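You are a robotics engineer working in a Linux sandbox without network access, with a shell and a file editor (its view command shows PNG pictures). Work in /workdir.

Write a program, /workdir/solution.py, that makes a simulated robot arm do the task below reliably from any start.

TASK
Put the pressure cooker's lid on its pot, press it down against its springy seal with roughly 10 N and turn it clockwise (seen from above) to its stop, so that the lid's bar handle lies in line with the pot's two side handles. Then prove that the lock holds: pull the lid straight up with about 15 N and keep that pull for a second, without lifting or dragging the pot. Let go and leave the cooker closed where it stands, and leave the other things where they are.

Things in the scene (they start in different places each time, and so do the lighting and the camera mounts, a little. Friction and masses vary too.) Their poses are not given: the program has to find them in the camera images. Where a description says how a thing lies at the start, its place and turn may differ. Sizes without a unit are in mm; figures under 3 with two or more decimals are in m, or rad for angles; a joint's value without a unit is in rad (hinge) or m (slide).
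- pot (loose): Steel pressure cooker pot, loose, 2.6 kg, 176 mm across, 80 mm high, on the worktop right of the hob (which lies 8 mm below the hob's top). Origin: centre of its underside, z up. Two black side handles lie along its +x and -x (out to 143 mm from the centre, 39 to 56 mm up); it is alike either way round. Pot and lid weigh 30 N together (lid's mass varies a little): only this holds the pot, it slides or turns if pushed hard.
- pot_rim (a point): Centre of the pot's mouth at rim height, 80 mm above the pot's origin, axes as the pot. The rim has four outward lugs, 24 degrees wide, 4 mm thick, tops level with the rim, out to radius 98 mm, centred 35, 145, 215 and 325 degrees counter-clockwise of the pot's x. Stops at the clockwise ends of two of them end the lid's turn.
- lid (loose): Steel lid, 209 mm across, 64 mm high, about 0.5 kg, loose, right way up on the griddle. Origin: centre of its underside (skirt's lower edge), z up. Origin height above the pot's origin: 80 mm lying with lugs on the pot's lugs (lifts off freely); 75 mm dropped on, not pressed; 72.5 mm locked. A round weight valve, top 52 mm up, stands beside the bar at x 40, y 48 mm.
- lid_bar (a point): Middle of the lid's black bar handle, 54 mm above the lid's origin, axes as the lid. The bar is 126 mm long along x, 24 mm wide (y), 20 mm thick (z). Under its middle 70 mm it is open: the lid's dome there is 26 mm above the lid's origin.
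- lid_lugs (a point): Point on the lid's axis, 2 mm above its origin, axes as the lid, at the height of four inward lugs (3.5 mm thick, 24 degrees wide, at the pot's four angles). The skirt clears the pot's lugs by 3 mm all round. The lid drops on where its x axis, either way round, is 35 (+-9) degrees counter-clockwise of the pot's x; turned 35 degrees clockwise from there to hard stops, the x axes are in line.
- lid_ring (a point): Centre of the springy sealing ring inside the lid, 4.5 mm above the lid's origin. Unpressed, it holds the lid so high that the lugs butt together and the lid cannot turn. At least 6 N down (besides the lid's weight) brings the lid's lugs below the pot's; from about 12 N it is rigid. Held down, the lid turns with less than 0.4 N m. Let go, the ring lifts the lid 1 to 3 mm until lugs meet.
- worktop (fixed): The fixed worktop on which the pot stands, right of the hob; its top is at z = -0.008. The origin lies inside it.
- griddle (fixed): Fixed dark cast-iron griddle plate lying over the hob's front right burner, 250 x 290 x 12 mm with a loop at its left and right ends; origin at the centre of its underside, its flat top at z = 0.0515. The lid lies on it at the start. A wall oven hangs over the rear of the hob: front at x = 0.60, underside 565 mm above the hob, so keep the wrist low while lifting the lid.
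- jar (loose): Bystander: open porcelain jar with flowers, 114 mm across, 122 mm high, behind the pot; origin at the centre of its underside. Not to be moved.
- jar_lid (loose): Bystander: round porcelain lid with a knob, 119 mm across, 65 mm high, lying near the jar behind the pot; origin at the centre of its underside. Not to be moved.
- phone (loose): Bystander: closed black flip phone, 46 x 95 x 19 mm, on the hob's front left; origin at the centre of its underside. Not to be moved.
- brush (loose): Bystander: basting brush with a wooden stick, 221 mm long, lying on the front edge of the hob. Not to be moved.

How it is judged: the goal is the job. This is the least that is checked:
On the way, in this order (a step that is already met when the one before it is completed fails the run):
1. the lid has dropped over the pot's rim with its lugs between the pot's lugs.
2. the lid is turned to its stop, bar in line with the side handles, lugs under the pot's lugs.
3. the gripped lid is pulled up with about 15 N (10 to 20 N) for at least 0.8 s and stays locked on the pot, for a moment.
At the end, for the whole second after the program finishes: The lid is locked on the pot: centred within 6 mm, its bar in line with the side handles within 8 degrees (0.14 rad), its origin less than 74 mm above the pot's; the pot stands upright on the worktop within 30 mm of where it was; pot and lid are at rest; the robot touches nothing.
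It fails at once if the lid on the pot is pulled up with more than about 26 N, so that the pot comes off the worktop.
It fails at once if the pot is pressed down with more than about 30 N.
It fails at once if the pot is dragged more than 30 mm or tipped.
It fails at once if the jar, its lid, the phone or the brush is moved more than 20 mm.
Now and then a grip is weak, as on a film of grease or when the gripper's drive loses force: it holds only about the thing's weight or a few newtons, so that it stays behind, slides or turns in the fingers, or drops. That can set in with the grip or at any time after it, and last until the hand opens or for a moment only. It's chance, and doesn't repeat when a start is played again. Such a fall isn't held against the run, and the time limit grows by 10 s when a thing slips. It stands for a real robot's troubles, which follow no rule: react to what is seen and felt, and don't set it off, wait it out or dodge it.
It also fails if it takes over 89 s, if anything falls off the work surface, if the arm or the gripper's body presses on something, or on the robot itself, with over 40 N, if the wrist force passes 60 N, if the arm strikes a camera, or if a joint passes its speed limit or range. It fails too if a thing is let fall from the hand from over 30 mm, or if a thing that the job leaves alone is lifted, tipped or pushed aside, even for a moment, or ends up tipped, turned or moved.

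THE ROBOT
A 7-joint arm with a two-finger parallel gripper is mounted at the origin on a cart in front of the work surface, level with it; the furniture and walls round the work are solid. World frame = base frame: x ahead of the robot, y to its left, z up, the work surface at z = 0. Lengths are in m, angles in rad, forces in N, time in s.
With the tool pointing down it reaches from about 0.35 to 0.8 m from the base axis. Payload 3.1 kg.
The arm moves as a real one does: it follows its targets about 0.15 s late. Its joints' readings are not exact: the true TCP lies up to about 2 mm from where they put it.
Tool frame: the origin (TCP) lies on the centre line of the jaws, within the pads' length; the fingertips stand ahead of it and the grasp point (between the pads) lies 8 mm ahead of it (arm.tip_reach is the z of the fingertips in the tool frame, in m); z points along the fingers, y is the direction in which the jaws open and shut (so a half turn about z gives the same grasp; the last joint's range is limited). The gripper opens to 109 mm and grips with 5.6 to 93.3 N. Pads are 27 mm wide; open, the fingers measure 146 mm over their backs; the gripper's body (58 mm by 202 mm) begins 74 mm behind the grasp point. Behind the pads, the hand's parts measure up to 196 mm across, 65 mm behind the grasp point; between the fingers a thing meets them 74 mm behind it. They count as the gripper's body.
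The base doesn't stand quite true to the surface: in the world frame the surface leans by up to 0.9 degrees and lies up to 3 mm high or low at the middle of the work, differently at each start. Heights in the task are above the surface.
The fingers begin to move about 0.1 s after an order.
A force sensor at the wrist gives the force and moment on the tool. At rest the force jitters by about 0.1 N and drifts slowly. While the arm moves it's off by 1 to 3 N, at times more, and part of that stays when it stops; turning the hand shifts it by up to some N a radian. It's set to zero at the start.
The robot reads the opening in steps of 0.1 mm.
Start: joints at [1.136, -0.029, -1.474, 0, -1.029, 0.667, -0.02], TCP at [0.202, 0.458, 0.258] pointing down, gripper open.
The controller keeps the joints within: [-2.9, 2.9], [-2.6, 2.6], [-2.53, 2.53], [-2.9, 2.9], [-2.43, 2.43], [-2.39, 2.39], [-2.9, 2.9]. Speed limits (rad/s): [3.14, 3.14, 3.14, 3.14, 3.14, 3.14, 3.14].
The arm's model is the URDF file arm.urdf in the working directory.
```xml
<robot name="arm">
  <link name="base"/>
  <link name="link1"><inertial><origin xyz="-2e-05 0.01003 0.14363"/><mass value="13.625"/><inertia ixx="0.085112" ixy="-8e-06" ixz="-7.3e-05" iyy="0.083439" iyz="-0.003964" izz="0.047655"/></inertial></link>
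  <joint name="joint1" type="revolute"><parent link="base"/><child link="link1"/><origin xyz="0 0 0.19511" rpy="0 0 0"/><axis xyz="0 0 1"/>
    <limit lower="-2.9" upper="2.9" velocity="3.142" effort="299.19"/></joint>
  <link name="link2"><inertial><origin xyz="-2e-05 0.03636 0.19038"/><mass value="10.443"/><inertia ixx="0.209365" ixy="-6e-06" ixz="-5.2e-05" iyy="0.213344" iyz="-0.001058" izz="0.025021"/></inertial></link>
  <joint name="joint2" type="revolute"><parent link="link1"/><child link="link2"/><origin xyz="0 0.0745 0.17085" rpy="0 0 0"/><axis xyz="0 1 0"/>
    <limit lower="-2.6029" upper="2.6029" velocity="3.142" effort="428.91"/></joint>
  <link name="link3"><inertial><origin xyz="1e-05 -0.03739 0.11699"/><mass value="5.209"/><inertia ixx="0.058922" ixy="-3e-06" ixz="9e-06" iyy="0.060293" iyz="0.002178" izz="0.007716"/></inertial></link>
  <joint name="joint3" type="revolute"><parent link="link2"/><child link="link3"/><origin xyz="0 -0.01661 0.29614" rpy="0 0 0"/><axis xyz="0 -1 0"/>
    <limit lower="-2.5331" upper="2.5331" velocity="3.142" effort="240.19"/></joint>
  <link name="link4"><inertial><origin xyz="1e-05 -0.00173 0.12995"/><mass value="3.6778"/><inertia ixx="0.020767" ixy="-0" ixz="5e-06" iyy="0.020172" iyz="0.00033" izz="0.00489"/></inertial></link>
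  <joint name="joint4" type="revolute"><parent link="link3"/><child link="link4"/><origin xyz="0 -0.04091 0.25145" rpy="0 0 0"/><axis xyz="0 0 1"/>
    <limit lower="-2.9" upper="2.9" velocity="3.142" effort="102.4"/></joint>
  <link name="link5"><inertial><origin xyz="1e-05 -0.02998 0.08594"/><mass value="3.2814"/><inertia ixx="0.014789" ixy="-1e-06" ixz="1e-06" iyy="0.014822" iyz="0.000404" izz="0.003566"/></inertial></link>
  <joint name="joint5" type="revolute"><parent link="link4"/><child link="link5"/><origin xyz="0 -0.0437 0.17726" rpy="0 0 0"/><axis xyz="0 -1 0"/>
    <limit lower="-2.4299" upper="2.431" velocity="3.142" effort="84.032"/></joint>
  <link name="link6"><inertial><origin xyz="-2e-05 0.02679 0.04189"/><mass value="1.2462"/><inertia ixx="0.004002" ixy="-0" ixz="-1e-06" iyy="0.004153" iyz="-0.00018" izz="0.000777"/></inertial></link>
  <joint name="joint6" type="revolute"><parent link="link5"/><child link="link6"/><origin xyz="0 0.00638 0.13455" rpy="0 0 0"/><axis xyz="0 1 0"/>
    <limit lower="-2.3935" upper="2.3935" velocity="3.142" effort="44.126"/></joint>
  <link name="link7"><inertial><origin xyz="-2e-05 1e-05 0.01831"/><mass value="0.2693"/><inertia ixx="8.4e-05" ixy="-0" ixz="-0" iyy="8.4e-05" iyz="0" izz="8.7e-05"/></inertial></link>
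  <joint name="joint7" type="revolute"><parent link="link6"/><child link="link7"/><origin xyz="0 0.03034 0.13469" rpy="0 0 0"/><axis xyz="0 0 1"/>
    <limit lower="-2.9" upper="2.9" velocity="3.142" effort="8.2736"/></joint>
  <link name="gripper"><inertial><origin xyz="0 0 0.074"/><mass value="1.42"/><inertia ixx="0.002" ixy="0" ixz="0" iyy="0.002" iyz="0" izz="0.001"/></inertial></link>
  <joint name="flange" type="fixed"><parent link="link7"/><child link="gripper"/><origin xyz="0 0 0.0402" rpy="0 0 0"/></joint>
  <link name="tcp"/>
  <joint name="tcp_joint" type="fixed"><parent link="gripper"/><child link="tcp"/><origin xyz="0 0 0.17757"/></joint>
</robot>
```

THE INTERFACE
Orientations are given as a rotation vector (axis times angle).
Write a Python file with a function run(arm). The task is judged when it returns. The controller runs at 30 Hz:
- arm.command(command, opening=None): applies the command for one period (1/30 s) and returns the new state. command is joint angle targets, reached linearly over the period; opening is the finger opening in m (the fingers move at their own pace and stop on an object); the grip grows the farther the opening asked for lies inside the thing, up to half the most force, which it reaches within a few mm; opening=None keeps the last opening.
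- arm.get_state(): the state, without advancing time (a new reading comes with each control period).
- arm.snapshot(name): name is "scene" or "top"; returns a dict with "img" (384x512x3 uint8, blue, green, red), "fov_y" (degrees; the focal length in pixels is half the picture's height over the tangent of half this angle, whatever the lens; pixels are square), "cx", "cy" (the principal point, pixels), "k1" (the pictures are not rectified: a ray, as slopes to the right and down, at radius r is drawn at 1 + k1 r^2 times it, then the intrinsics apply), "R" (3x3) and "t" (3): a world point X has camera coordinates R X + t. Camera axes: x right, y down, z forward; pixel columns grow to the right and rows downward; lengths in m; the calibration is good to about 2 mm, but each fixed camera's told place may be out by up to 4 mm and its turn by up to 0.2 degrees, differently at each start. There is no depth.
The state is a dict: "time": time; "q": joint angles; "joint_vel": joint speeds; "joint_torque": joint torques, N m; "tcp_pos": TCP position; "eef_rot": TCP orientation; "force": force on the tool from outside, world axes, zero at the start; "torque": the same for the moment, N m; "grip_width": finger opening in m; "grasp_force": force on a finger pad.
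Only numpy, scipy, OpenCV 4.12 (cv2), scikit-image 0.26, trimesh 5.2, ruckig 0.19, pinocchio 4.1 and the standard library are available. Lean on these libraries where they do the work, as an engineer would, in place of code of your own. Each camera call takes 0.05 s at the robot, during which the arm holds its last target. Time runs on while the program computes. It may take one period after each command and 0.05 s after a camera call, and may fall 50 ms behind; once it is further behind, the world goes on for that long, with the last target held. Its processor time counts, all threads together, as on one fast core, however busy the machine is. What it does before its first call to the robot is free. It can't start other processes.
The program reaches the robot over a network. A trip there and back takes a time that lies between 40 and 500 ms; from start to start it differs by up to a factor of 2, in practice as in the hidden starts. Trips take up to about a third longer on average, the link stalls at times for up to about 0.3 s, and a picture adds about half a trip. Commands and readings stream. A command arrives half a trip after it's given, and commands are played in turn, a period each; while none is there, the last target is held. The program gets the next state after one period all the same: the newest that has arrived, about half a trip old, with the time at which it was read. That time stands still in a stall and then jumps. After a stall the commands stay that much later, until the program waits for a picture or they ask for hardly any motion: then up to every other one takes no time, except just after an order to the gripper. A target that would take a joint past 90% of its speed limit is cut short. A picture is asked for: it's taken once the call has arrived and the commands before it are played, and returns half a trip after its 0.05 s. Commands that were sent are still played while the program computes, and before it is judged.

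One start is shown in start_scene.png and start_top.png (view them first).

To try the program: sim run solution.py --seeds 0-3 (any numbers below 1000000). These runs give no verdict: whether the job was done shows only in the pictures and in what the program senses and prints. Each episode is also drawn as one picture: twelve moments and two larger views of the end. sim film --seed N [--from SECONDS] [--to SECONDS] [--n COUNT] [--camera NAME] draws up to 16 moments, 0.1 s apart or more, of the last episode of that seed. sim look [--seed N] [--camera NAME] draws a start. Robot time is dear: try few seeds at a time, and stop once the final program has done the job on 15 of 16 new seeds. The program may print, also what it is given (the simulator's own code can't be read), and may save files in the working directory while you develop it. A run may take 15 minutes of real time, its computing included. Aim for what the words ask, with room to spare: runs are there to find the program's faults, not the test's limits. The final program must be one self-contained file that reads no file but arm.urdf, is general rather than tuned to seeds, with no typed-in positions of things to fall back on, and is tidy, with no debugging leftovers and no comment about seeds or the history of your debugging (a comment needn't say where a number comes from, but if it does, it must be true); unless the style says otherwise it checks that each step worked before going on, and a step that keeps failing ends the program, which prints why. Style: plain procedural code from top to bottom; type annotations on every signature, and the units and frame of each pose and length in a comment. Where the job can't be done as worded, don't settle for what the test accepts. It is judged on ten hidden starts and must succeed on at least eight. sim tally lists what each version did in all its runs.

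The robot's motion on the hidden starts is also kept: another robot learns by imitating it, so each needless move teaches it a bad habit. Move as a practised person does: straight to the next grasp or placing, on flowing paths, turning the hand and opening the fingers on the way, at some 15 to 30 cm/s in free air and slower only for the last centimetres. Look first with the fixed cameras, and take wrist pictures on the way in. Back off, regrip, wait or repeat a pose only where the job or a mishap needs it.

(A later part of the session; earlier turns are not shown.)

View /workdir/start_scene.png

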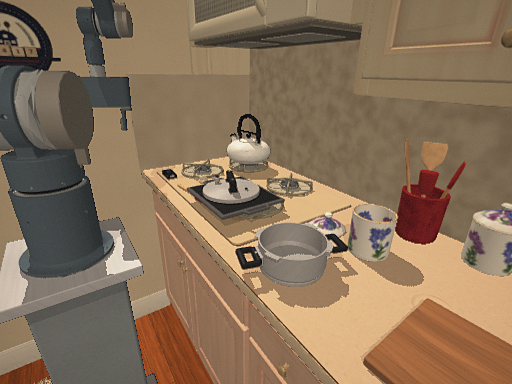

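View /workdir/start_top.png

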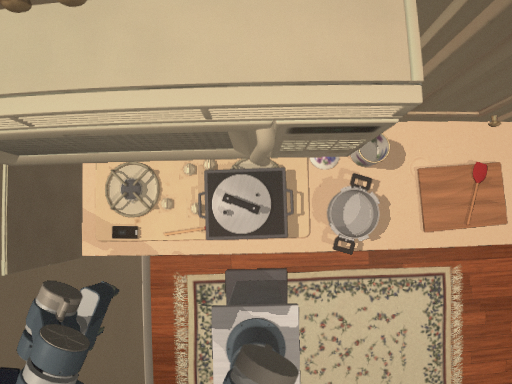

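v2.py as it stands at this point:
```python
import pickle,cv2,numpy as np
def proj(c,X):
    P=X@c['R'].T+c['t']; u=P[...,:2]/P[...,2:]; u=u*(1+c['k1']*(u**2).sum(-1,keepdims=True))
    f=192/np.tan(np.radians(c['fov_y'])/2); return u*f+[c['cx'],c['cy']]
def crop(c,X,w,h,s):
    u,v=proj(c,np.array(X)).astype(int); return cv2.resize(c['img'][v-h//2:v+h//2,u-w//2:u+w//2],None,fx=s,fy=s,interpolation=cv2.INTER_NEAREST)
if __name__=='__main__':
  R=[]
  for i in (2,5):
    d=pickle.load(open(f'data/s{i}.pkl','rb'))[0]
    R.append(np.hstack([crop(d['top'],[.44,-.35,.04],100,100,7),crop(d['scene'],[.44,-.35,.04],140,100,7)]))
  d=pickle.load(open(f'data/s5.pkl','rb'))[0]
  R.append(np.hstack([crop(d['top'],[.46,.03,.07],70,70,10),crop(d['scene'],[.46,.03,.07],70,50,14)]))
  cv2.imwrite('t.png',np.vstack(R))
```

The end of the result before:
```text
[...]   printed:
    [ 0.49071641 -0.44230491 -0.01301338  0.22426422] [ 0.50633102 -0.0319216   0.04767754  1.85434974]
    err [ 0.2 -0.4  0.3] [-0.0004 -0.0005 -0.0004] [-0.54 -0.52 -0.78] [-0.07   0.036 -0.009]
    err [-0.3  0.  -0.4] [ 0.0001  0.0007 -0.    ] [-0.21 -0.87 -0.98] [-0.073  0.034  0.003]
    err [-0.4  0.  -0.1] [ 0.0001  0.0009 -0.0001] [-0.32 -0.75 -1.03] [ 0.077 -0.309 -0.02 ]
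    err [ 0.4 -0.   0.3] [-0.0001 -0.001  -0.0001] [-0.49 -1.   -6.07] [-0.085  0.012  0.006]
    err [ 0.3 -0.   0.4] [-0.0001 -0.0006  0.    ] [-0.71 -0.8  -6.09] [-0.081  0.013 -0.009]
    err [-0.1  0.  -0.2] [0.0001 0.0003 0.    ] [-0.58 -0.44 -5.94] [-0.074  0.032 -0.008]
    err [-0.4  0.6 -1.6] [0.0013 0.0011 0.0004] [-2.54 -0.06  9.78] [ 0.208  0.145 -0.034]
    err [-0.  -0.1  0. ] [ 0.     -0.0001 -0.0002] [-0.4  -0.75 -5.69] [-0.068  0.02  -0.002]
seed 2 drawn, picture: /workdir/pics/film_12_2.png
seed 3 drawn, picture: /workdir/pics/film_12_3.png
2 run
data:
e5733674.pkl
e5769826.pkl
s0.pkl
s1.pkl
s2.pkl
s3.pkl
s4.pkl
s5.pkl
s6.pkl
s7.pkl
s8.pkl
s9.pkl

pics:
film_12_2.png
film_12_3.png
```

```bash
cd /workdir; python -c "import matplotlib" ; cat > pl.py <<'E'
import pickle,sys,numpy as np,cv2
from v2 import crop
np.set_printoptions(suppress=True,linewidth=200,precision=2)
R=[]
for f in('e5769826','e5733674'):
    L,P,pot,lid=pickle.load(open(f'data/{f}.pkl','rb'))
    for i,(p,q,s) in enumerate(L):
        if (i%4==0 and 138<i<330) or (i>330 and s['force'][2]>-5.2 and i%2==0) : print(i,'%.2f'%s['time'],(p[:3]-pot[:3])*1e3,(s['tcp_pos']-pot[:3])*1e3,s['force'],s['torque'],'%.1f %.1f'%(s['grip_width']*1e3,s['grasp_force']))
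    for d,s in P[3:5]: R.append(np.hstack([crop(d['top'],pot[:3]+[0,0,.08],100,100,5),crop(d['scene'],pot[:3]+[0,0,.08],160,100,5)]))
cv2.imwrite('t.png',np.vstack(R))
E
python pl.py
```

View /workdir/t.png

View /workdir/pics/film_12_2.png

```text
140 5.67 [ 33.86 454.35 126.05] [ 33.97 454.27 126.25] [-0.8   0.14 -0.15] [-0.03 -0.01  0.  ] 60.0 0.0
144 5.81 [ 33.86 454.35 126.05] [ 33.88 454.27 126.19] [-0.9   0.22  0.11] [-0.02  0.    0.01] 60.0 0.0
148 5.92 [ 33.86 454.35 126.05] [ 33.78 454.26 126.1 ] [-1.12  0.09  0.37] [-0.01 -0.01  0.01] 59.8 0.0
152 6.08 [ 33.86 454.35 126.05] [ 33.74 454.26 126.06] [-0.88  0.18  0.41] [-0.02  0.    0.  ] 36.5 0.0
156 6.17 [ 33.86 454.35 126.05] [ 33.61 454.29 125.96] [-0.08  0.47  0.71] [-0.02  0.19  0.03] 23.8 46.6
160 6.33 [ 33.86 454.35 126.05] [ 33.64 454.29 125.96] [-0.26  0.15 -0.39] [ 0.02  0.13 -0.  ] 23.8 46.6
164 6.47 [ 33.86 454.35 126.05] [ 33.64 454.28 125.96] [-0.36  0.36 -0.16] [ 0.05  0.14 -0.  ] 23.8 46.6
168 6.60 [ 33.86 454.35 126.05] [ 33.65 454.29 125.96] [-0.73  0.14  0.1 ] [0.03 0.19 0.  ] 23.8 46.6
172 6.75 [ 33.86 454.35 126.05] [ 33.65 454.29 125.96] [-0.7   0.25  0.22] [0.03 0.22 0.  ] 23.8 46.6
176 6.88 [ 33.86 454.35 126.05] [ 33.65 454.28 125.96] [-0.81  0.15  0.33] [0.02 0.24 0.01] 23.8 46.6
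180 7.01 [ 33.86 454.35 126.05] [ 33.65 454.29 125.96] [-0.81  0.26  0.37] [0.02 0.27 0.01] 23.8 46.6
184 7.15 [ 33.86 454.35 126.28] [ 33.65 454.29 125.96] [-0.98  0.3   0.48] [ 0.04  0.28 -0.02] 23.8 46.6
188 7.28 [ 33.86 454.35 130.71] [ 33.65 454.29 125.96] [-0.9   0.18  0.62] [ 0.02  0.3  -0.  ] 23.8 46.6
192 7.41 [ 33.86 454.35 141.65] [ 33.64 454.28 125.96] [-0.99  0.32  0.63] [0.03 0.27 0.01] 23.8 46.6
196 7.55 [ 33.86 454.35 155.45] [ 30.98 454.19 127.35] [-1.64 -0.08 -7.11] [0.01 0.17 0.  ] 23.8 46.6
200 7.64 [ 33.86 454.35 166.39] [ 31.48 454.21 134.35] [-0.89 -0.09 -6.54] [-0.01  0.05  0.01] 23.8 46.6
204 7.81 [ 33.86 454.35 170.82] [ 35.14 454.33 153.97] [-1.41 -0.18 -4.79] [-0.01 -0.03 -0.01] 23.8 46.6
208 7.94 [ 33.86 454.35 171.05] [ 35.32 454.34 165.43] [-1.2   0.   -4.78] [-0.01 -0.   -0.  ] 23.8 46.6
212 8.06 [ 33.86 454.35 171.05] [ 34.88 454.32 170.11] [-0.58  0.48 -4.3 ] [-0.01  0.01  0.  ] 23.8 46.6
216 8.18 [ 33.86 454.35 171.05] [ 33.67 454.29 170.41] [-0.77 -0.01 -5.38] [-0.    0.01 -0.03] 23.8 46.6
220 8.35 [ 33.86 454.35 171.05] [ 33.5  454.28 170.55] [-0.57  0.4  -5.53] [ 0.01 -0.04  0.01] 23.8 46.6
224 8.47 [ 33.86 454.35 171.05] [ 33.7  454.29 170.76] [-0.33  0.16 -5.56] [-0.01 -0.02  0.01] 23.8 46.6
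228 9.08 [ 33.77 453.13 171.05] [ 33.86 454.29 170.95] [-0.47  0.23 -5.8 ] [-0.01  0.    0.  ] 23.8 46.6
232 9.21 [ 33.21 445.61 171.05] [ 33.96 454.3  171.1 ] [-0.42  0.05 -5.76] [ 0.   -0.   -0.01] 23.8 46.6
236 9.36 [ 31.9  428.01 171.05] [ 34.03 453.14 171.31] [-0.51  1.12 -5.32] [0.1  0.02 0.01] 23.8 46.6
240 9.48 [ 29.74 398.92 171.05] [ 34.46 446.81 172.1 ] [-0.35  1.76 -5.67] [ 0.17 -0.07 -0.  ] 23.8 46.6
244 9.62 [ 26.76 358.9  171.05] [ 32.44 430.5  171.5 ] [-1.07  1.22 -6.22] [0.2  0.02 0.02] 23.8 46.6
248 9.73 [ 23.12 309.98 171.05] [ 30.59 407.16 171.4 ] [ 0.17  0.45 -6.25] [ 0.2  -0.01  0.01] 23.8 46.6
252 9.88 [ 19.05 255.3  171.05] [ 28.05 372.26 171.54] [-0.81 -2.93 -6.39] [-0.52  0.01 -0.01] 23.8 46.6
256 10.02 [ 14.83 198.62 171.05] [ 25.31 341.95 171.7 ] [-1.92  2.23 -3.79] [0.03 0.01 0.02] 23.8 46.6
260 10.15 [ 10.76 143.93 171.05] [ 22.03 292.21 172.02] [-1.02  0.74 -6.15] [ 0.02 -0.   -0.01] 23.8 46.6
264 10.25 [  7.12  95.01 171.05] [ 19.03 250.82 171.97] [-0.33 -1.41 -4.74] [ 0.05 -0.02 -0.01] 23.8 46.6
268 10.41 [  4.14  54.99 171.05] [ 13.78 183.87 171.65] [-1.01 -0.64 -5.72] [-0.07 -0.01 -0.02] 23.8 46.6
272 10.54 [  1.98  25.91 171.05] [  9.33 130.58 171.07] [-0.15  0.62 -6.53] [-0.12  0.   -0.01] 23.8 46.6
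276 10.68 [  0.67   8.31 171.05] [  4.96  81.18 170.22] [ 0.18  0.   -6.52] [-0.19  0.01 -0.01] 23.8 46.6
280 10.82 [  0.11   0.78 171.05] [  1.68  44.7  169.35] [-0.53 -1.85 -4.89] [-0.22  0.02 -0.02] 23.8 46.6
284 10.93 [  0.02  -0.43 171.05] [ -0.38  21.99 168.7 ] [-0.58 -1.18 -5.02] [-0.21  0.01  0.  ] 23.8 46.6
288 11.07 [  0.02  -0.43 171.05] [ -1.74   6.64 168.29] [-1.16 -1.09 -5.02] [-0.24  0.04 -0.01] 23.8 46.6
292 11.22 [  0.02  -0.43 171.05] [ -0.88   1.03 169.77] [-0.22 -0.12 -5.19] [-0.09  0.   -0.02] 23.8 46.6
296 11.33 [  0.02  -0.43 171.05] [  0.01   0.54 171.1 ] [-0.48  0.48 -5.27] [-0.   -0.   -0.01] 23.8 46.6
300 11.49 [  0.02  -0.43 171.05] [ -0.19   0.36 171.17] [-0.59  0.52 -5.63] [ 0.03  0.01 -0.02] 23.8 46.6
304 12.11 [  0.02  -0.44 170.8 ] [  0.01  -0.06 171.03] [-0.21  0.49 -5.56] [-0.    0.01 -0.02] 23.8 46.6
308 12.25 [  0.04  -0.49 166.59] [ -0.07  -0.26 171.02] [-0.07  0.39 -5.48] [-0.03  0.01 -0.  ] 23.8 46.6
312 12.36 [  0.08  -0.6  158.22] [ -0.1   -0.35 170.99] [-0.52  0.93 -5.31] [ 0.05  0.05 -0.01] 23.8 46.6
316 12.50 [  0.11  -0.69 151.41] [  1.28  -1.72 168.  ] [ 0.64 -0.94 -4.68] [-0.09 -0.07  0.  ] 23.8 46.6
320 12.64 [  0.12  -0.71 149.78] [ -0.1   -0.46 158.15] [-0.77  0.24 -4.95] [-0.    0.02 -0.01] 23.8 46.6
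324 12.78 [  0.12  -0.71 149.78] [ -0.69   0.04 150.84] [ 0.01  1.07 -6.2 ] [-0.    0.03 -0.02] 23.8 46.6
328 12.92 [  0.12  -0.71 149.78] [ -0.02  -0.63 149.78] [-0.84  0.52 -5.51] [-0.    0.01 -0.01] 23.8 46.6
390 15.44 [  0.12  -0.71 141.12] [  0.1   -0.74 142.6 ] [-0.12  0.72 -5.2 ] [-0.    0.01  0.  ] 23.8 46.6
392 15.51 [  0.12  -0.71 140.78] [  0.1   -0.73 142.27] [-0.46  0.92 -5.09] [-0.02  0.01 -0.02] 23.8 46.6
394 15.57 [  0.12  -0.71 140.45] [  0.1   -0.74 141.93] [-0.49  0.83 -5.06] [-0.02  0.01 -0.02] 23.8 46.6
398 15.71 [  0.12  -0.71 139.78] [  0.1   -0.73 141.26] [-0.22  0.65 -5.17] [-0.04  0.01 -0.02] 23.8 46.6
402 15.85 [  0.12  -0.71 139.12] [  0.1   -0.73 140.55] [-0.53  0.86 -5.19] [-0.02  0.   -0.01] 23.8 46.6
408 16.04 [  0.12  -0.71 138.12] [  0.1   -0.73 139.6 ] [-0.48  0.61 -5.  ] [-0.    0.02  0.  ] 23.8 46.6
410 16.10 [  0.12  -0.71 137.78] [  0.1   -0.73 139.31] [-0.59  0.9  -5.08] [-0.02  0.   -0.02] 23.8 46.6
416 16.32 [  0.12  -0.71 136.78] [  0.12  -0.75 138.27] [-0.15  0.43 -3.97] [ 0.06  0.05 -0.  ] 23.8 46.6
418 16.37 [  0.12  -0.71 136.45] [  0.13  -0.77 138.23] [-0.35  0.64 -3.33] [0.16 0.1  0.01] 23.8 46.6
420 16.44 [  0.12  -0.71 136.12] [  0.17  -0.79 138.09] [-0.31  0.65 -2.1 ] [0.24 0.18 0.01] 23.8 46.6
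422 16.52 [  0.12  -0.71 135.78] [  0.18  -0.81 137.86] [-0.33  0.55 -1.34] [ 0.33  0.22 -0.  ] 23.8 46.6
424 16.57 [  0.12  -0.71 135.45] [  0.2   -0.82 137.6 ] [-0.26  0.39 -0.8 ] [0.34 0.26 0.  ] 23.8 46.6
426 16.65 [  0.12  -0.71 135.12] [  0.21  -0.84 137.17] [-0.33  0.49 -0.02] [0.38 0.24 0.01] 23.8 46.7
428 16.70 [  0.12  -0.71 134.78] [  0.23  -0.84 136.93] [-0.45  0.48  0.5 ] [0.41 0.26 0.01] 23.8 46.7
430 16.78 [  0.12  -0.71 134.45] [  0.28  -0.9  136.52] [-0.42  0.01  0.77] [ 0.42  0.22 -0.03] 23.8 46.7
432 16.79 [  0.12  -0.71 134.12] [  0.31  -0.91 136.48] [ 0.04 -0.13  0.91] [ 0.44  0.23 -0.03] 23.8 46.7
434 16.79 [  0.12  -0.71 133.78] [  0.31  -0.91 136.48] [ 0.04 -0.13  0.91] [ 0.44  0.23 -0.03] 23.8 46.7
436 16.98 [  0.12  -0.71 133.45] [  0.49  -1.07 135.56] [ 0.41 -0.47  2.27] [ 0.37  0.09 -0.03] 23.8 46.7
438 17.05 [  0.12  -0.71 133.12] [  0.49  -1.08 135.28] [ 0.56 -0.63  2.61] [ 0.36  0.05 -0.05] 23.8 46.7
440 17.11 [  0.12  -0.71 132.78] [  0.49  -1.08 135.2 ] [ 0.53 -0.58  2.88] [ 0.38  0.05 -0.04] 23.8 46.7
442 17.18 [  0.12  -0.71 132.45] [  0.5   -1.1  135.01] [ 0.26 -0.95  3.14] [ 0.35  0.05 -0.05] 23.8 46.7
444 17.19 [  0.12  -0.71 132.12] [  0.51  -1.11 134.97] [ 0.44 -0.98  3.3 ] [ 0.37  0.05 -0.04] 23.8 46.7
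446 17.31 [  0.12  -0.71 131.78] [  0.52  -1.14 134.39] [ 0.68 -0.88  4.52] [ 0.37  0.03 -0.03] 23.8 46.7
448 17.38 [  0.12  -0.71 131.45] [  0.54  -1.16 134.04] [ 0.49 -0.81  5.29] [ 0.38  0.   -0.04] 23.8 46.7
450 17.44 [  0.12  -0.71 131.12] [  0.54  -1.16 133.78] [ 0.43 -0.93  5.52] [ 0.39  0.02 -0.04] 23.8 46.7
452 17.51 [  0.12  -0.71 130.78] [  0.55  -1.16 133.53] [ 0.5  -0.8   6.19] [ 0.42  0.04 -0.04] 23.8 46.7
454 17.57 [  0.12  -0.71 130.62] [  0.55  -1.16 133.34] [ 0.38 -0.56  6.83] [ 0.46  0.08 -0.04] 23.8 46.7
456 17.64 [  0.12  -0.71 130.62] [  0.55  -1.16 133.09] [ 0.03 -0.56  7.59] [ 0.5   0.13 -0.04] 23.8 46.7
458 17.69 [  0.12  -0.71 130.62] [  0.55  -1.16 132.91] [ 0.02 -0.43  7.99] [ 0.53  0.14 -0.03] 23.8 46.7
460 17.77 [  0.12  -0.71 130.62] [  0.56  -1.17 132.62] [-0.23 -0.25  8.6 ] [ 0.56  0.19 -0.05] 23.8 46.7
462 17.85 [  0.12  -0.71 130.62] [  0.56  -1.17 132.36] [-0.47  0.15  9.63] [ 0.56  0.23 -0.05] 23.8 46.7
464 17.90 [  0.12  -0.71 130.62] [  0.56  -1.17 132.2 ] [-0.65  0.12  9.74] [ 0.6   0.22 -0.04] 23.8 46.7
466 17.97 [  0.12  -0.71 130.62] [  0.56  -1.17 132.06] [-0.49  0.18  9.97] [ 0.62  0.23 -0.04] 23.8 46.7
468 18.04 [  0.12  -0.71 130.62] [  0.57  -1.17 132.06] [-0.74  0.19 10.11] [ 0.61  0.27 -0.04] 23.8 46.7
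470 18.10 [  0.12  -0.71 130.62] [  0.56  -1.17 132.06] [-0.64  0.4  10.11] [ 0.64  0.26 -0.05] 23.8 46.7
472 18.62 [  0.12  -0.71 130.62] [  0.56  -1.17 132.05] [-0.71  0.33 10.19] [ 0.64  0.27 -0.04] 23.8 46.7
474 18.69 [  0.12  -0.71 130.62] [  0.57  -1.17 132.04] [-0.64  0.34 10.23] [ 0.64  0.27 -0.05] 23.8 46.7
476 18.76 [  0.12  -0.71 130.65] [  0.56  -1.17 132.04] [-0.78  0.42 10.24] [ 0.63  0.27 -0.06] 23.8 46.7
478 18.80 [  0.12  -0.71 130.7 ] [  0.56  -1.17 132.05] [-0.61  0.37 10.23] [ 0.64  0.27 -0.05] 23.8 46.7
480 18.90 [  0.12  -0.71 130.79] [  0.56  -1.17 132.04] [-0.66  0.42 10.21] [ 0.62  0.28 -0.05] 23.8 46.7
482 18.94 [  0.12  -0.71 130.92] [  0.56  -1.17 132.05] [-0.61  0.43 10.22] [ 0.62  0.27 -0.04] 23.8 46.7
484 18.97 [  0.12  -0.71 131.1 ] [  0.57  -1.17 132.05] [-0.59  0.49 10.14] [ 0.65  0.27 -0.04] 23.8 46.7
486 18.97 [  0.12  -0.71 131.33] [  0.57  -1.17 132.05] [-0.59  0.49 10.14] [ 0.65  0.27 -0.04] 23.8 46.7
488 19.17 [  0.12  -0.71 131.61] [  0.57  -1.17 132.04] [-0.68  0.34 10.28] [ 0.64  0.28 -0.03] 23.8 46.7
490 19.22 [  0.12  -0.71 131.95] [  0.57  -1.17 132.04] [-0.65  0.38 10.13] [ 0.65  0.27 -0.06] 23.8 46.7
492 19.29 [  0.12  -0.71 132.35] [  0.56  -1.17 132.04] [-0.67  0.38 10.23] [ 0.63  0.27 -0.03] 23.8 46.7
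494 19.34 [  0.12  -0.71 132.81] [  0.57  -1.17 132.05] [-0.59  0.34 10.21] [ 0.63  0.27 -0.03] 23.8 46.7
496 19.43 [  0.12  -0.71 133.32] [  0.57  -1.17 132.05] [-0.67  0.41 10.26] [ 0.64  0.26 -0.04] 23.8 46.7
498 19.49 [  0.12  -0.71 133.88] [  0.56  -1.17 132.04] [-0.74  0.44 10.15] [ 0.64  0.27 -0.07] 23.8 46.7
500 19.57 [  0.12  -0.71 134.49] [  0.56  -1.17 132.06] [-0.33  0.09 10.02] [ 0.56  0.19 -0.05] 23.8 46.7
502 19.62 [  0.12  -0.71 135.15] [  0.56  -1.17 132.22] [-0.22 -0.2   9.55] [ 0.52  0.16 -0.05] 23.8 46.7
504 19.70 [  0.12  -0.71 135.85] [  0.56  -1.16 132.51] [-0.11 -0.3   8.95] [ 0.48  0.11 -0.06] 23.8 46.7
506 19.76 [  0.12  -0.71 136.59] [  0.55  -1.17 132.72] [ 0.26 -0.59  8.57] [ 0.43  0.06 -0.06] 23.8 46.7
508 19.83 [  0.12  -0.71 137.35] [  0.55  -1.17 133.06] [ 0.46 -0.83  7.61] [ 0.35  0.02 -0.04] 23.8 46.7
510 19.88 [  0.12  -0.71 138.15] [  0.55  -1.17 133.31] [ 0.35 -0.77  7.11] [ 0.3  -0.05 -0.05] 23.8 46.7
512 19.97 [  0.12  -0.71 138.96] [  0.55  -1.17 133.72] [ 0.9  -0.96  5.57] [ 0.25 -0.09 -0.04] 23.8 46.7
514 20.02 [  0.12  -0.71 139.79] [  0.55  -1.17 134.03] [ 1.11 -1.22  5.13] [ 0.2  -0.14 -0.04] 23.8 46.7
516 20.08 [  0.12  -0.71 140.62] [  0.49  -1.11 134.36] [ 1.   -1.27  4.24] [ 0.21 -0.16 -0.03] 23.8 46.7
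518 20.15 [  0.12  -0.71 141.45] [  0.15  -0.76 134.72] [ 1.03 -1.06  2.96] [ 0.19 -0.15 -0.02] 23.8 46.7
520 20.23 [  0.12  -0.71 142.28] [ -0.32  -0.32 135.46] [ 0.65 -0.2   1.02] [ 0.21 -0.13 -0.04] 23.8 46.7
522 20.28 [  0.12  -0.71 143.09] [ -0.49  -0.16 136.23] [ 0.31 -0.34 -0.62] [ 0.18 -0.12 -0.04] 23.8 46.7
524 20.37 [  0.12  -0.71 143.88] [ -0.71   0.05 137.26] [ 0.02  0.33 -4.31] [ 0.07 -0.11 -0.03] 23.8 46.6
140 5.51 [ 15.86 409.96 119.01] [ 16.11 409.92 119.36] [-0.21 -0.87 -0.98] [-0.07  0.03  0.  ] 60.0 0.0
144 5.63 [ 15.86 409.96 119.01] [ 16.01 409.92 119.19] [-0.05 -0.86 -0.83] [-0.05  0.03 -0.  ] 60.0 0.0
148 5.78 [ 15.86 409.96 119.01] [ 15.88 409.94 119.03] [-0.02 -0.84 -0.79] [-0.07  0.03  0.01] 55.6 0.0
152 5.91 [ 15.86 409.96 119.01] [ 15.88 409.94 119.03] [-0.04 -0.79 -0.77] [-0.07  0.03  0.  ] 33.2 0.0
156 6.04 [ 15.86 409.96 119.01] [ 16.26 409.94 119.1 ] [-0.66 -0.94 -0.96] [ 0.06 -0.24 -0.02] 23.8 46.6
160 6.16 [ 15.86 409.96 119.01] [ 16.26 409.93 119.08] [-0.3  -0.87 -1.24] [ 0.08 -0.32 -0.  ] 23.8 46.6
164 6.32 [ 15.86 409.96 119.01] [ 16.26 409.93 119.08] [-0.41 -0.72 -0.96] [ 0.08 -0.3  -0.01] 23.8 46.6
168 6.45 [ 15.86 409.96 119.01] [ 16.25 409.93 119.07] [-0.46 -0.79 -0.92] [ 0.08 -0.3   0.  ] 23.8 46.6
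172 6.58 [ 15.86 409.96 119.01] [ 16.25 409.93 119.07] [-0.39 -0.72 -0.97] [ 0.09 -0.3  -0.01] 23.8 46.6
176 6.71 [ 15.86 409.96 119.01] [ 16.26 409.93 119.08] [-0.37 -0.78 -1.05] [ 0.1  -0.31 -0.01] 23.8 46.6
180 6.84 [ 15.86 409.96 119.01] [ 16.26 409.93 119.08] [-0.38 -0.76 -0.98] [ 0.08 -0.32 -0.  ] 23.8 46.6
184 6.96 [ 15.86 409.96 119.24] [ 16.26 409.93 119.08] [-0.4  -0.68 -0.9 ] [ 0.09 -0.3  -0.01] 23.8 46.6
188 7.11 [ 15.86 409.96 123.67] [ 16.26 409.93 119.08] [-0.41 -0.73 -0.97] [ 0.1 -0.3 -0. ] 23.8 46.6
192 7.25 [ 15.86 409.96 134.61] [ 16.24 409.94 119.09] [ 0.98 -0.85 -2.09] [ 0.08 -0.52 -0.01] 23.8 46.6
196 7.32 [ 15.86 409.96 148.41] [ 14.88 410.07 119.61] [ 0.49 -0.87 -5.25] [-0.05 -0.36 -0.  ] 23.8 46.5
200 7.52 [ 15.86 409.96 159.35] [ 15.12 409.96 134.09] [ 0.2  -0.77 -5.67] [-0.1   0.05  0.01] 23.8 46.5
204 7.64 [ 15.86 409.96 163.78] [ 15.49 409.98 142.84] [-1.11 -1.01 -6.38] [-0.08  0.11  0.02] 23.8 46.5
208 7.78 [ 15.86 409.96 164.01] [ 15.54 409.96 154.34] [-0.99 -1.91 -5.82] [-0.11  0.02 -0.01] 23.8 46.5
212 7.91 [ 15.86 409.96 164.01] [ 17.22 409.82 163.08] [-0.29 -1.04 -4.55] [-0.09 -0.04 -0.01] 23.8 46.5
216 8.05 [ 15.86 409.96 164.01] [ 15.37 410.   163.5 ] [-0.34 -1.03 -5.86] [-0.07  0.03  0.01] 23.8 46.5
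220 8.18 [ 15.86 409.96 164.01] [ 15.38 410.   163.67] [-0.08 -1.27 -5.86] [-0.09 -0.04 -0.  ] 23.8 46.5
224 8.31 [ 15.86 409.96 164.01] [ 15.43 410.   163.7 ] [-0.49 -1.   -6.07] [-0.08  0.01  0.01] 23.8 46.5
228 8.82 [ 15.82 408.86 164.01] [ 15.81 409.96 164.  ] [-0.31 -0.96 -6.21] [-0.08  0.   -0.  ] 23.8 46.5
232 8.97 [ 15.56 402.07 164.01] [ 15.82 409.91 164.02] [-0.09 -0.73 -6.05] [-0.03 -0.    0.  ] 23.8 46.5
236 9.10 [ 14.95 386.19 164.01] [ 15.78 407.96 164.11] [ 0.25  0.25 -6.2 ] [0.03 0.   0.02] 23.8 46.5
240 9.23 [ 13.95 359.95 164.01] [ 15.8  400.23 164.6 ] [-0.3   0.99 -5.94] [0.1  0.02 0.01] 23.8 46.5
244 9.38 [ 12.58 323.83 164.01] [ 15.2  381.79 164.61] [-1.81  0.96 -5.42] [0.11 0.02 0.  ] 23.8 46.5
248 9.51 [ 10.9  279.69 164.01] [ 14.1  353.95 164.39] [ 0.84 -0.49 -5.27] [0.09 0.01 0.02] 23.8 46.5
252 9.64 [  9.02 230.34 164.01] [ 12.86 316.92 164.44] [-0.84 -1.24 -5.5 ] [-0.28 -0.   -0.01] 23.8 46.5
256 9.77 [  7.08 179.2  164.01] [ 11.17 280.11 164.38] [-0.03  1.47 -4.97] [0.12 0.01 0.01] 23.8 46.5
260 9.89 [  5.2  129.85 164.01] [  9.72 234.79 164.46] [ 0.64 -0.66 -6.01] [-0.03 -0.01 -0.  ] 23.8 46.5
264 10.04 [  3.52  85.71 164.01] [  7.06 177.52 163.91] [-0.63  0.91 -6.6 ] [-0.1   0.02  0.01] 23.8 46.5
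268 10.18 [  2.15  49.59 164.01] [  4.71 128.38 163.26] [-1.72 -1.21 -5.95] [-0.16  0.02 -0.01] 23.8 46.5
272 10.30 [  1.15  23.35 164.01] [  2.6   87.03 162.47] [-1.41 -2.83 -4.76] [-0.21  0.04 -0.03] 23.8 46.5
276 10.42 [  0.54   7.46 164.01] [  0.87  54.66 161.65] [-1.82 -2.77 -7.35] [-0.23  0.04 -0.01] 23.8 46.5
280 10.57 [  0.28   0.67 164.01] [ -0.8   22.59 160.65] [-0.77 -1.74 -6.49] [-0.24  0.02 -0.01] 23.8 46.5
284 10.69 [  0.24  -0.42 164.01] [ -1.59   8.32 160.17] [-0.8  -1.81 -5.99] [-0.23  0.03 -0.02] 23.8 46.5
288 10.83 [  0.24  -0.42 164.01] [ -1.64   1.07 160.76] [-1.47 -0.7  -6.2 ] [-0.14  0.08  0.  ] 23.8 46.5
292 10.95 [  0.24  -0.42 164.01] [ -0.15  -0.11 163.08] [-0.34 -0.19 -5.62] [-0.05  0.01 -0.01] 23.8 46.5
296 11.08 [  0.24  -0.42 164.01] [ -0.18  -0.36 163.34] [-0.63 -0.5  -6.42] [-0.09  0.06 -0.02] 23.8 46.5
300 11.24 [  0.24  -0.42 164.01] [ -0.1   -0.39 163.56] [-0.72 -0.8  -5.72] [-0.1  0.   0. ] 23.8 46.5
304 11.78 [  0.24  -0.42 163.85] [  0.11  -0.46 163.8 ] [-0.72 -0.62 -6.14] [-0.06  0.02  0.  ] 23.8 46.5
308 11.91 [  0.25  -0.34 161.15] [  0.09  -0.45 163.94] [-0.53 -0.64 -6.22] [-0.06  0.02  0.  ] 23.8 46.5
312 12.03 [  0.27  -0.19 155.78] [  0.2   -0.45 164.03] [-1.05 -0.37 -6.18] [-0.03  0.09  0.01] 23.8 46.5
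316 12.18 [  0.29  -0.07 151.41] [  1.12  -1.31 161.6 ] [-0.18 -1.04 -4.84] [-0.11 -0.02  0.02] 23.8 46.5
320 12.30 [  0.29  -0.04 150.37] [ -0.1   -0.08 155.76] [-1.25 -0.32 -5.93] [-0.02  0.08 -0.01] 23.8 46.5
324 12.43 [  0.29  -0.04 150.37] [  0.1   -0.3  152.66] [-0.4  -1.06 -6.07] [-0.1  -0.   -0.02] 23.8 46.5
328 12.57 [  0.29  -0.04 150.37] [  0.11  -0.32 151.1 ] [-0.69 -0.46 -6.1 ] [-0.06  0.05 -0.01] 23.8 46.5
450 17.04 [  0.29  -0.04 131.7 ] [  0.27  -0.07 134.01] [-1.03 -0.54 -4.51] [-0.01  0.01  0.01] 23.8 46.5
452 17.11 [  0.29  -0.04 131.37] [  0.39  -0.18 133.92] [-0.72 -0.51 -3.83] [0.05 0.01 0.02] 23.8 46.5
454 17.18 [  0.29  -0.04 131.04] [  0.54  -0.31 133.75] [-0.55 -0.53 -3.52] [ 0.08 -0.08 -0.  ] 23.8 46.6
456 17.25 [  0.29  -0.04 130.7 ] [  0.64  -0.45 133.57] [-0.85 -0.95 -2.18] [ 0.07 -0.08  0.04] 23.8 46.6
458 17.32 [  0.29  -0.04 130.37] [  0.65  -0.51 133.29] [-1.1  -1.14 -1.86] [ 0.06 -0.07 -0.  ] 23.8 46.6
460 17.38 [  0.29  -0.04 130.04] [  0.69  -0.57 132.91] [-1.26 -1.15 -1.23] [ 0.03 -0.12 -0.01] 23.8 46.6
462 17.45 [  0.29  -0.04 129.7 ] [  0.68  -0.6  132.54] [-1.44 -1.09 -0.89] [-0.04 -0.13 -0.02] 23.8 46.6
464 17.51 [  0.29  -0.04 129.37] [  0.67  -0.6  132.24] [-1.51 -1.12 -0.37] [-0.06 -0.15 -0.03] 23.8 46.6
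466 17.57 [  0.29  -0.04 129.04] [  0.64  -0.62 131.93] [-1.94 -0.94  0.43] [-0.1  -0.15 -0.01] 23.8 46.6
468 17.65 [  0.29  -0.04 128.7 ] [  0.64  -0.62 131.56] [-1.62 -1.15  1.2 ] [-0.11 -0.14 -0.02] 23.8 46.7
470 17.72 [  0.29  -0.04 128.37] [  0.64  -0.61 131.25] [-1.69 -0.88  2.26] [-0.1  -0.13 -0.02] 23.8 46.6
472 17.77 [  0.29  -0.04 128.04] [  0.64  -0.61 131.02] [-1.56 -0.85  2.68] [-0.08 -0.14 -0.01] 23.8 46.6
474 17.84 [  0.29  -0.04 127.7 ] [  0.64  -0.61 130.67] [-1.91 -0.62  3.49] [-0.07 -0.14 -0.02] 23.8 46.6
476 17.92 [  0.29  -0.04 127.37] [  0.64  -0.61 130.31] [-1.77 -0.67  4.3 ] [-0.06 -0.12 -0.02] 23.8 46.6
478 17.98 [  0.29  -0.04 127.04] [  0.65  -0.61 129.99] [-1.77 -0.84  5.17] [-0.04 -0.12 -0.01] 23.8 46.6
480 18.02 [  0.29  -0.04 126.7 ] [  0.65  -0.61 129.79] [-1.83 -0.89  5.75] [-0.05 -0.12 -0.03] 23.8 46.6
482 18.11 [  0.29  -0.04 126.54] [  0.65  -0.61 129.45] [-2.18 -0.85  6.33] [-0.01 -0.09 -0.  ] 23.8 46.6
484 18.18 [  0.29  -0.04 126.54] [  0.66  -0.61 129.24] [-1.89 -0.73  7.04] [ 0.05 -0.05 -0.01] 23.8 46.6
486 18.23 [  0.29  -0.04 126.54] [  0.66  -0.61 129.05] [-2.03 -0.59  7.59] [ 0.07 -0.02 -0.02] 23.8 46.6
488 18.31 [  0.29  -0.04 126.54] [  0.66  -0.61 128.79] [-2.13 -0.3   8.39] [ 0.12  0.   -0.02] 23.8 46.6
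490 18.38 [  0.29  -0.04 126.54] [  0.67  -0.61 128.54] [-2.29 -0.38  8.97] [ 0.15  0.07 -0.01] 23.8 46.6
492 18.43 [  0.29  -0.04 126.54] [  0.67  -0.61 128.37] [-2.44 -0.2   9.37] [ 0.18  0.09 -0.03] 23.8 46.6
494 18.51 [  0.29  -0.04 126.54] [  0.67  -0.61 128.15] [-2.32 -0.29  9.7 ] [ 0.19  0.09 -0.02] 23.8 46.6
496 18.57 [  0.29  -0.04 126.54] [  0.67  -0.61 128.09] [-2.51 -0.14  9.76] [ 0.2   0.12 -0.04] 23.8 46.6
498 18.65 [  0.29  -0.04 126.54] [  0.67  -0.61 128.1 ] [-2.51 -0.12  9.78] [ 0.2   0.14 -0.04] 23.8 46.6
500 19.08 [  0.29  -0.04 126.54] [  0.67  -0.61 128.08] [-2.59 -0.11  9.88] [ 0.22  0.14 -0.03] 23.8 46.6
502 19.15 [  0.29  -0.04 126.54] [  0.67  -0.61 128.08] [-2.57 -0.06  9.68] [ 0.21  0.16 -0.03] 23.8 46.6
504 19.23 [  0.29  -0.04 126.57] [  0.67  -0.61 128.08] [-2.64 -0.09  9.74] [ 0.21  0.16 -0.03] 23.8 46.6
506 19.29 [  0.29  -0.04 126.62] [  0.67  -0.61 128.08] [-2.61 -0.14  9.77] [ 0.2   0.14 -0.02] 23.8 46.6
508 19.34 [  0.29  -0.04 126.71] [  0.67  -0.61 128.08] [-2.56 -0.12  9.88] [ 0.22  0.16 -0.02] 23.8 46.6
510 19.42 [  0.29  -0.04 126.84] [  0.67  -0.61 128.08] [-2.53 -0.14  9.86] [ 0.22  0.15 -0.01] 23.8 46.6
512 19.49 [  0.29  -0.04 127.02] [  0.67  -0.61 128.08] [-2.65 -0.11  9.9 ] [ 0.21  0.14 -0.02] 23.8 46.6
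514 19.56 [  0.29  -0.04 127.25] [  0.67  -0.61 128.08] [-2.57 -0.05  9.88] [ 0.21  0.14 -0.02] 23.8 46.6
516 19.62 [  0.29  -0.04 127.53] [  0.67  -0.61 128.08] [-2.61 -0.03  9.86] [ 0.22  0.15 -0.03] 23.8 46.6
518 19.68 [  0.29  -0.04 127.87] [  0.67  -0.61 128.08] [-2.58 -0.04  9.96] [ 0.21  0.15 -0.04] 23.8 46.6
520 19.75 [  0.29  -0.04 128.27] [  0.67  -0.61 128.08] [-2.59 -0.01  9.83] [ 0.23  0.15 -0.03] 23.8 46.6
522 19.80 [  0.29  -0.04 128.73] [  0.67  -0.61 128.08] [-2.62 -0.1   9.78] [ 0.22  0.13 -0.01] 23.8 46.6
524 19.88 [  0.29  -0.04 129.23] [  0.67  -0.61 128.09] [-2.31 -0.31  9.7 ] [ 0.15  0.08 -0.02] 23.8 46.6
526 19.95 [  0.29  -0.04 129.8 ] [  0.66  -0.61 128.24] [-2.36 -0.43  9.33] [ 0.11  0.03 -0.03] 23.8 46.6
528 20.02 [  0.29  -0.04 130.41] [  0.66  -0.61 128.55] [-2.23 -0.38  8.88] [ 0.08  0.01 -0.03] 23.8 46.6
530 20.08 [  0.29  -0.04 131.07] [  0.66  -0.61 128.76] [-2.03 -0.53  8.04] [ 0.01 -0.04 -0.03] 23.8 46.6
532 20.16 [  0.29  -0.04 131.77] [  0.66  -0.61 129.09] [-1.91 -1.    7.03] [-0.04 -0.12 -0.02] 23.8 46.6
534 20.23 [  0.29  -0.04 132.5 ] [  0.65  -0.61 129.43] [-1.74 -1.02  6.42] [-0.11 -0.16 -0.02] 23.8 46.6
536 20.29 [  0.29  -0.04 133.27] [  0.65  -0.61 129.77] [-1.64 -1.42  5.27] [-0.19 -0.22 -0.03] 23.8 46.6
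538 20.34 [  0.29  -0.04 134.07] [  0.64  -0.61 130.06] [-1.59 -1.6   4.74] [-0.24 -0.28 -0.02] 23.8 46.7
540 20.43 [  0.29  -0.04 134.88] [  0.63  -0.61 130.57] [-1.19 -2.06  3.3 ] [-0.34 -0.38 -0.01] 23.8 46.7
542 20.49 [  0.29  -0.04 135.7 ] [  0.61  -0.54 131.05] [-0.42 -2.21  2.32] [-0.37 -0.54 -0.03] 23.8 46.7
544 20.54 [  0.29  -0.04 136.54] [  0.48  -0.27 131.51] [ 0.2  -1.86  1.06] [-0.35 -0.64 -0.05] 23.8 46.7
546 20.62 [  0.29  -0.04 137.37] [  0.23   0.1  132.51] [ 0.26 -1.52 -1.42] [-0.3  -0.57 -0.04] 23.8 46.7
548 20.68 [  0.29  -0.04 138.19] [ -0.07   0.45 133.2 ] [-0.39 -1.4  -2.32] [-0.25 -0.39 -0.03] 23.8 46.7
Traceback (most recent call last):
  File "<string>", line 1, in <module>
    import matplotlib
ModuleNotFoundError: No module named 'matplotlib'
```

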